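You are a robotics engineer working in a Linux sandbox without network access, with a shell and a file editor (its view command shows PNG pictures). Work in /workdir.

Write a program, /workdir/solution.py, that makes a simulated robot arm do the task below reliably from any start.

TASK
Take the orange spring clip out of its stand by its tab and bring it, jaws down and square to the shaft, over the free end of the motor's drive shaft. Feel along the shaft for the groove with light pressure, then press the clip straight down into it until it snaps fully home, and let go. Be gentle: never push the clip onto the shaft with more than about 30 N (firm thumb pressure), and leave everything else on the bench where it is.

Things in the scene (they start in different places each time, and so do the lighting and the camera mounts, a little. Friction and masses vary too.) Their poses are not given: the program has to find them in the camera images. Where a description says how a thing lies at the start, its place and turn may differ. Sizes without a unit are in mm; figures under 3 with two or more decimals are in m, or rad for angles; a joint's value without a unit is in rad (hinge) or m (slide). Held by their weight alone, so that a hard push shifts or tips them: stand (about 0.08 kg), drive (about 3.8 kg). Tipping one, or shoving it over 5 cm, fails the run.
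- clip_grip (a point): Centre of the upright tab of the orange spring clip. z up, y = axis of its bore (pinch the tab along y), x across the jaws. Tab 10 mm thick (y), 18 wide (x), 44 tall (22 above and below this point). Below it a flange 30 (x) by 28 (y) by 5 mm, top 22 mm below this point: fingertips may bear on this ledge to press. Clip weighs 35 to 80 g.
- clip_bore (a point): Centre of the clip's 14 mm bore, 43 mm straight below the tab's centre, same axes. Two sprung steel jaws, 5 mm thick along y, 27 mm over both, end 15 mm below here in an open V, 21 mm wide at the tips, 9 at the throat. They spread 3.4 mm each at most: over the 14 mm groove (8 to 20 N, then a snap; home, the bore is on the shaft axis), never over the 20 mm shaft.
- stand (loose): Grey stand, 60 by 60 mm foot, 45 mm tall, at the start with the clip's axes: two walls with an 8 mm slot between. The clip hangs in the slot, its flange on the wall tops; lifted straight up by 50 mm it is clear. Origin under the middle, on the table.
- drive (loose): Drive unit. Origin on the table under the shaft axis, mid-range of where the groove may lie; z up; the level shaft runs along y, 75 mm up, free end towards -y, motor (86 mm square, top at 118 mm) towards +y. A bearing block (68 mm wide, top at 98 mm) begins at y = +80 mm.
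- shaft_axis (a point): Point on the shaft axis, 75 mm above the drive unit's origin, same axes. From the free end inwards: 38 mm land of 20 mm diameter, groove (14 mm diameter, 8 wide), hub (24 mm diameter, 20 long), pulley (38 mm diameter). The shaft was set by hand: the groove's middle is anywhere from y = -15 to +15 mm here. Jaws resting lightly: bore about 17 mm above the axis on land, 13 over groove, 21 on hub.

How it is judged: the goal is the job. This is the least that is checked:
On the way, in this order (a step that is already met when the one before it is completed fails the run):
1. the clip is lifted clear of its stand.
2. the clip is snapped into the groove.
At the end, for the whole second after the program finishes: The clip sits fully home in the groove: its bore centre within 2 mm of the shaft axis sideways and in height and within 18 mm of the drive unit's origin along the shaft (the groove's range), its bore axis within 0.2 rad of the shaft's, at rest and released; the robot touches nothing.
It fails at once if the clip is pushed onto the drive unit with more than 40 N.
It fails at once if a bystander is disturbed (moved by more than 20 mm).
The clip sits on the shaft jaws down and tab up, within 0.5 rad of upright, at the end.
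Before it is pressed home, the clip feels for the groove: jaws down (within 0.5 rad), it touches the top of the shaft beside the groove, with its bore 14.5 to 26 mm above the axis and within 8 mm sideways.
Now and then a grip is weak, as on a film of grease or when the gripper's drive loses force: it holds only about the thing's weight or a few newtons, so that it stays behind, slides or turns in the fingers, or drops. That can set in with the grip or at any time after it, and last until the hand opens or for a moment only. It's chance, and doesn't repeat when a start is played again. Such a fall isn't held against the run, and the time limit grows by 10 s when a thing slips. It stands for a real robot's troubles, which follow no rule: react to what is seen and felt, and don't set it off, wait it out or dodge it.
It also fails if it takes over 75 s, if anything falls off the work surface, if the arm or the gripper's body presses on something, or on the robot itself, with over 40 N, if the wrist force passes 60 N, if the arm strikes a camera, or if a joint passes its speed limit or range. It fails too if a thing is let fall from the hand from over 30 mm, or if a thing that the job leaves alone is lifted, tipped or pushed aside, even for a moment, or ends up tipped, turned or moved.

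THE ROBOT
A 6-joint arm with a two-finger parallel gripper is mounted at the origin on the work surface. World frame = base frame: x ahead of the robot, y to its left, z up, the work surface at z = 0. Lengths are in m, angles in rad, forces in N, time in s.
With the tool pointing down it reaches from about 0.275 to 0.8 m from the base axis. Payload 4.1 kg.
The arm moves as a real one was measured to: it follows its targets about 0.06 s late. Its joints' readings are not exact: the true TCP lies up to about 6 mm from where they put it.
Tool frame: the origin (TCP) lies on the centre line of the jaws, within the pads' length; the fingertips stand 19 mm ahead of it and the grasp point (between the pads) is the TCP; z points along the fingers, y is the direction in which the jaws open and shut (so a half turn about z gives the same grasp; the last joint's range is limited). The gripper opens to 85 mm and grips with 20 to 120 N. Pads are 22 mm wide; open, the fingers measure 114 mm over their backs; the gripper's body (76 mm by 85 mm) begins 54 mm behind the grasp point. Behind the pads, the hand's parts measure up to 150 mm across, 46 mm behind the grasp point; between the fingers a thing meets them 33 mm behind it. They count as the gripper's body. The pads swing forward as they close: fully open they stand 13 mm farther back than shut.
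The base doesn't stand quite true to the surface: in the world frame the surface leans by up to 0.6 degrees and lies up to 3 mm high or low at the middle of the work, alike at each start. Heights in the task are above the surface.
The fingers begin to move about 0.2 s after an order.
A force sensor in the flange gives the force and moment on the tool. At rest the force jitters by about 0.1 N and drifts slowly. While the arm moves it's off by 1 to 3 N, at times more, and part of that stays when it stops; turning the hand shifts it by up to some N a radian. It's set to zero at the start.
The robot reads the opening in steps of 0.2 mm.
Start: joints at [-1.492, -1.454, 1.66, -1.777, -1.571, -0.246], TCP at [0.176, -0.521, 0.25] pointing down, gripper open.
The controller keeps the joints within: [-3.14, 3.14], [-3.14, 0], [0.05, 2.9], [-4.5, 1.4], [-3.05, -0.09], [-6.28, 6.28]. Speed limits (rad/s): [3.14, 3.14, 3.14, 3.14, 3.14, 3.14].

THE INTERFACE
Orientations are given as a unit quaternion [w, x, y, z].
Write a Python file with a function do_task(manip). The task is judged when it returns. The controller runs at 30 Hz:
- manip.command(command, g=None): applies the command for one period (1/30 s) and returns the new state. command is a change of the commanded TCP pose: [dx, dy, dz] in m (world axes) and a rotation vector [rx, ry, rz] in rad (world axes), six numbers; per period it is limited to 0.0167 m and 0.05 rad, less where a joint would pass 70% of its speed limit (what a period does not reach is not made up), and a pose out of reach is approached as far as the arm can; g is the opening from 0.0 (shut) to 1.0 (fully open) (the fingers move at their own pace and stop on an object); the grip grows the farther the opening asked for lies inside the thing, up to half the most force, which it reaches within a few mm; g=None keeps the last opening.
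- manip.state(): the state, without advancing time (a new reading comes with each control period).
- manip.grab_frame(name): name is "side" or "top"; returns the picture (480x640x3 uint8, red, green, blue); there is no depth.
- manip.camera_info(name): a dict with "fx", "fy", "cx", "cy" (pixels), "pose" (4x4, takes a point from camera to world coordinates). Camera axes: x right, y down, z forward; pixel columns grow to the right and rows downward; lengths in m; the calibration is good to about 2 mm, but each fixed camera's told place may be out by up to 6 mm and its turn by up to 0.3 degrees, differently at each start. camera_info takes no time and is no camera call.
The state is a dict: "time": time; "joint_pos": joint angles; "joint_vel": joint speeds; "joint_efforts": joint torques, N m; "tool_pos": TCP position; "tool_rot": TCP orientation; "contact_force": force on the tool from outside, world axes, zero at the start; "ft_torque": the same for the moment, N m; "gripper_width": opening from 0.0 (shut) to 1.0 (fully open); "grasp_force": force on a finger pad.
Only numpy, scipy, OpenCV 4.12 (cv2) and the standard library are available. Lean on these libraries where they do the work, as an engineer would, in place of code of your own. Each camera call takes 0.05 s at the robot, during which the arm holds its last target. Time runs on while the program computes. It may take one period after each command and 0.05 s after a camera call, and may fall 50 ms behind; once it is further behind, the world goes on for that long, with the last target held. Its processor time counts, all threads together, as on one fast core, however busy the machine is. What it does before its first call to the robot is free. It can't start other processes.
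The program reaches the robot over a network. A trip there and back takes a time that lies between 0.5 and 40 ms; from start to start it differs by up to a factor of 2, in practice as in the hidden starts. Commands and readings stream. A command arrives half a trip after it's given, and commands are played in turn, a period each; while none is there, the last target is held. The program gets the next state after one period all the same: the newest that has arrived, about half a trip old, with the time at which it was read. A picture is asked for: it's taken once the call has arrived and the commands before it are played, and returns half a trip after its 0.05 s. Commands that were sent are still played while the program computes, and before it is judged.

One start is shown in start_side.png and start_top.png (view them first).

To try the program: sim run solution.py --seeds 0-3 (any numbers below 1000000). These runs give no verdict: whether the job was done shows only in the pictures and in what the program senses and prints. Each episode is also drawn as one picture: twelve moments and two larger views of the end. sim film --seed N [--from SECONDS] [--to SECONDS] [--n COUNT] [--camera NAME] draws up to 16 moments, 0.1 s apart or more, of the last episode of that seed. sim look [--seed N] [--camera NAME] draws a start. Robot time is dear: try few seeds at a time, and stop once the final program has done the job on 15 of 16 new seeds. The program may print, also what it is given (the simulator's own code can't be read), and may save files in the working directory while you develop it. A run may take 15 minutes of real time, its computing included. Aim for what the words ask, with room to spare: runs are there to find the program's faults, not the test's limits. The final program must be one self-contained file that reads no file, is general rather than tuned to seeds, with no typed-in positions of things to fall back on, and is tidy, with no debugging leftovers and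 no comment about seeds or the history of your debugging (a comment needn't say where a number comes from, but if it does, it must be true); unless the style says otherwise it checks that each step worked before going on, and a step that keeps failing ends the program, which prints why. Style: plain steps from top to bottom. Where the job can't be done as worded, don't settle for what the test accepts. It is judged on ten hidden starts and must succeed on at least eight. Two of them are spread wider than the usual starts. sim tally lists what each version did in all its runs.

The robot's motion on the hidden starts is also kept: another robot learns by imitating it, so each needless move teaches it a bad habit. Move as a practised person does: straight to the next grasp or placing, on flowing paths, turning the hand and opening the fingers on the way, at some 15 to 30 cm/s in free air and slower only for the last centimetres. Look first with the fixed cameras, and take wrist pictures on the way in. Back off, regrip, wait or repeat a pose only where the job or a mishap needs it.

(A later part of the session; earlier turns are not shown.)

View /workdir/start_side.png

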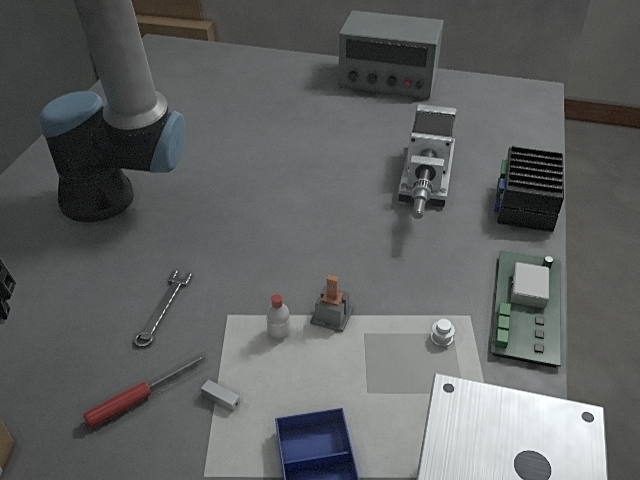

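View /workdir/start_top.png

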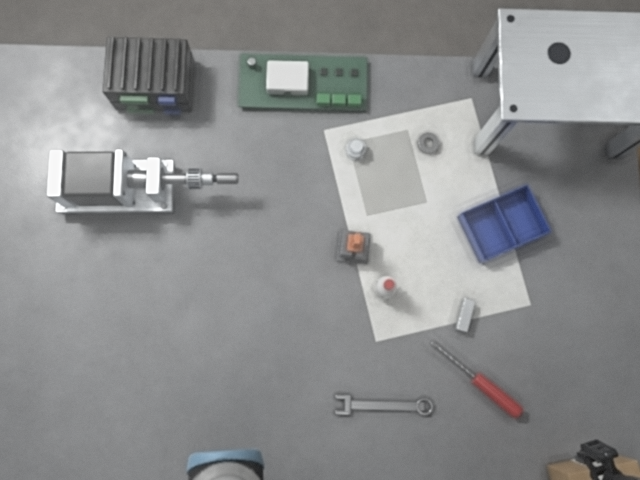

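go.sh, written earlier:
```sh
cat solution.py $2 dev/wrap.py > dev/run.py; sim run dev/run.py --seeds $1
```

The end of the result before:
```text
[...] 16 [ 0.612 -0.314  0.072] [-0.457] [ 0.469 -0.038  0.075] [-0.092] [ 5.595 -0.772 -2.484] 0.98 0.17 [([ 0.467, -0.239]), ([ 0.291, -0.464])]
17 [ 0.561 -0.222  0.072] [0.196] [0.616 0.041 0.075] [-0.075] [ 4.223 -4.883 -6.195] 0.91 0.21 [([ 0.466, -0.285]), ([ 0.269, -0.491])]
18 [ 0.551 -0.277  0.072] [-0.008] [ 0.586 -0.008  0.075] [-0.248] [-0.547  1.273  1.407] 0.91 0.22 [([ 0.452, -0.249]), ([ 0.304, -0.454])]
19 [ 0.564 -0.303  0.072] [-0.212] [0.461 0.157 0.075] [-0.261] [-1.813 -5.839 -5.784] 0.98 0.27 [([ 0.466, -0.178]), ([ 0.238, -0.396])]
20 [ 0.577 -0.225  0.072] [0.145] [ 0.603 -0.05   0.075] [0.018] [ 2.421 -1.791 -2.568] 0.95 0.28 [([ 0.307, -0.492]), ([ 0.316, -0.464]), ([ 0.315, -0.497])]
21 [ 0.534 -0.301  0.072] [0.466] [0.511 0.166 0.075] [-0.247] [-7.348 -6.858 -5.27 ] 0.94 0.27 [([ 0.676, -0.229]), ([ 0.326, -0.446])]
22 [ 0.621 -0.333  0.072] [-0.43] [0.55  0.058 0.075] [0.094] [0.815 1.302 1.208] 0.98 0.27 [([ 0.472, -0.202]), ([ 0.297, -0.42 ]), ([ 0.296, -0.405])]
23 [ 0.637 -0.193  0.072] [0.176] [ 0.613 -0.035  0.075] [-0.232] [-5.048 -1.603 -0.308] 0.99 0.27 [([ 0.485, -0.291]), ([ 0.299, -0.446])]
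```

```bash
cd /workdir; sh dev/go.sh 10-15 | grep -v drawn;  sh dev/go.sh 21-22 | grep -v drawn
```

```text
seed 10: ran (14.88 s, 0.28 s of it while the program computed)
  peaks (forces smoothed over 0.04 s; joint_speed as a share of its limit): {'wrist_N': 9.88, 'joint_speed': 0.21}
  printed:
    DBG clip [ 0.3772 -0.2868  0.0729] groove [0.6363 0.1021 0.0759] [-4.0625 -1.3464  0.    ] [-4.1105  3.0981  3.508 ] 4.4833
    DBG cap2 [ 5.3746 -4.9898  0.    ] [0.6331 0.0886 0.178 ] 7.2167
    DBG land 16.724459214623373 [  2.2157  -3.0901 -15.2608] 10.6833
    DBG home depth 16.751171338233213 -0.026712123609842764 12.3833
    DBG final [ 2.1764 -0.8797 -1.4749] 0.9880709285110675
    The clip is home.
    log 1547_0
seed 11: ran (15.17 s, 0.28 s of it while the program computed)
  peaks (forces smoothed over 0.04 s; joint_speed as a share of its limit): {'wrist_N': 10.62, 'joint_speed': 0.41}
  printed:
    DBG clip [ 0.4234 -0.1874  0.0732] groove [0.5111 0.1586 0.0762] [-8.64   -0.9047  0.    ] [-3.1983  0.955  -0.9389] 5.0583
    DBG cap2 [ 2.3807 -1.772   0.    ] [0.507  0.1453 0.1783] 7.3917
    DBG land 17.636513256586163 [ -1.6631  -1.4614 -14.3939] 10.9833
    DBG home depth 16.80241711386399 0.8340961427221738 12.6833
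    DBG final [ 3.1784 -0.0899 -1.001 ] 0.9769351601727729
    The clip is home.
    log 8614_0
seed 12: ran (14.8 s, 0.23 s of it while the program computed)
  peaks (forces smoothed over 0.04 s; joint_speed as a share of its limit): {'wrist_N': 10.31, 'joint_speed': 0.34}
  printed:
    DBG clip [ 0.5709 -0.2524  0.0719] groove [0.4895 0.023  0.0749] [-4.3284 -0.532   0.    ] [-8.7248 -2.21   -0.7006] 5.1583
    DBG cap2 [ 2.5071 -1.0789  0.    ] [0.4866 0.0095 0.177 ] 7.2583
    DBG land 18.17169772640062 [ -0.7652  -3.0418 -13.9149] 10.65
    DBG home depth 16.770646791988113 1.4010509344125066 12.3167
    DBG final [0.5477 0.5493 0.4388] 0.9845689731534433
    The clip is home.
    log 187_0
seed 13: ran (15.4 s, 0.34 s of it while the program computed)
  peaks (forces smoothed over 0.04 s; joint_speed as a share of its limit): {'wrist_N': 9.95, 'joint_speed': 0.28}
  printed:
    DBG clip [ 0.5552 -0.2741  0.0721] groove [0.7043 0.1427 0.0751] [ 0.1542 -1.7518  0.    ] [-8.4034 -3.7321 -0.1305] 5.3
    DBG cap2 [6.1486 0.8511 0.    ] [0.7023 0.129  0.1775] 7.9333
    DBG land 20.830262324795566 [  1.6722  -2.2    -10.9463] 11.15
    DBG home depth 16.809820771963025 4.020441552832543 12.8833
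    DBG final [ 3.9471 -0.4865 -1.4806] 0.9700454943993789
    The clip is home.
    log 1474_0
seed 14: ran (14.7 s, 0.22 s of it while the program computed)
  peaks (forces smoothed over 0.04 s; joint_speed as a share of its limit): {'wrist_N': 10.73, 'joint_speed': 0.19}
  printed:
    DBG clip [ 0.5636 -0.1403  0.0724] groove [ 0.512  -0.0418  0.0754] [-3.1424  2.4665  0.    ] [-2.7681 -3.3235 -6.5762] 5.0417
    DBG cap2 [-0.1159  0.2519  0.    ] [ 0.515  -0.0553  0.1776] 6.5417
    DBG land 17.161025444621238 [ -1.3659   0.6866 -14.7728] 10.45
    DBG home depth 16.821717730786347 0.339307713834891 12.1167
    DBG final [ 0.3369 -0.9255 -1.0502] 0.9645235059238721
    The clip is home.
    log 1164_0
seed 15: ran (14.81 s, 0.17 s of it while the program computed)
  peaks (forces smoothed over 0.04 s; joint_speed as a share of its limit): {'wrist_N': 9.81, 'joint_speed': 0.25}
  printed:
    DBG clip [ 0.3924 -0.3333  0.0726] groove [0.564  0.0636 0.0756] [-2.3784 -0.6369  0.    ] [-3.4029 -1.3631 -1.2326] 4.475
    DBG cap2 [ 3.3233 -0.8206  0.    ] [0.5602 0.0502 0.1779] 7.075
    DBG land 17.375294124456154 [  1.0313  -2.2658 -14.3559] 10.6083
    DBG home depth 16.905071150105588 0.4702229743505648 12.3083
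    DBG final [ 3.5732 -1.492  -2.3783] 0.945754564919534
    The clip is home.
    log 8983_0
6 run
seed 21: ran (15.29 s, 0.31 s of it while the program computed)
  peaks (forces smoothed over 0.04 s; joint_speed as a share of its limit): {'wrist_N': 11.38, 'joint_speed': 0.33}
  printed:
    DBG clip [ 0.5296 -0.3005  0.0717] groove [0.5071 0.1664 0.0747] [ 4.0167 -0.3718  0.    ] [-3.4275 -7.1467 -4.9635] 5.325
    DBG cap2 [0.8221 3.2808 0.    ] [0.5036 0.153  0.1771] 8.0583
    DBG land 18.895193193979587 [ -2.7876  -4.4079 -12.9325] 11.075
    DBG home depth 16.94506639718696 1.9501267967926283 12.775
    DBG final [3.3529 2.1077 1.3415] 0.9606896969065888
    The clip is home.
    log 1672_0
seed 22: ran (14.76 s, 0.17 s of it while the program computed)
  peaks (forces smoothed over 0.04 s; joint_speed as a share of its limit): {'wrist_N': 10.44, 'joint_speed': 0.16}
  printed:
    DBG clip [ 0.6248 -0.325   0.0713] groove [0.5538 0.066  0.0743] [-4.0894 -8.183   0.    ] [-3.3123 -6.8613  1.9363] 4.9833
    DBG cap2 [1.3979 1.7734 0.    ] [0.555  0.0522 0.1767] 7.45
    DBG land 18.90569529133193 [ -4.7982  -2.266  -12.7389] 10.525
    DBG home depth 17.07333654526355 1.83235874606838 12.2583
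    DBG final [2.4486 3.2679 2.9235] 0.9788251688596986
    The clip is home.
    log 7991_0
2 run
```

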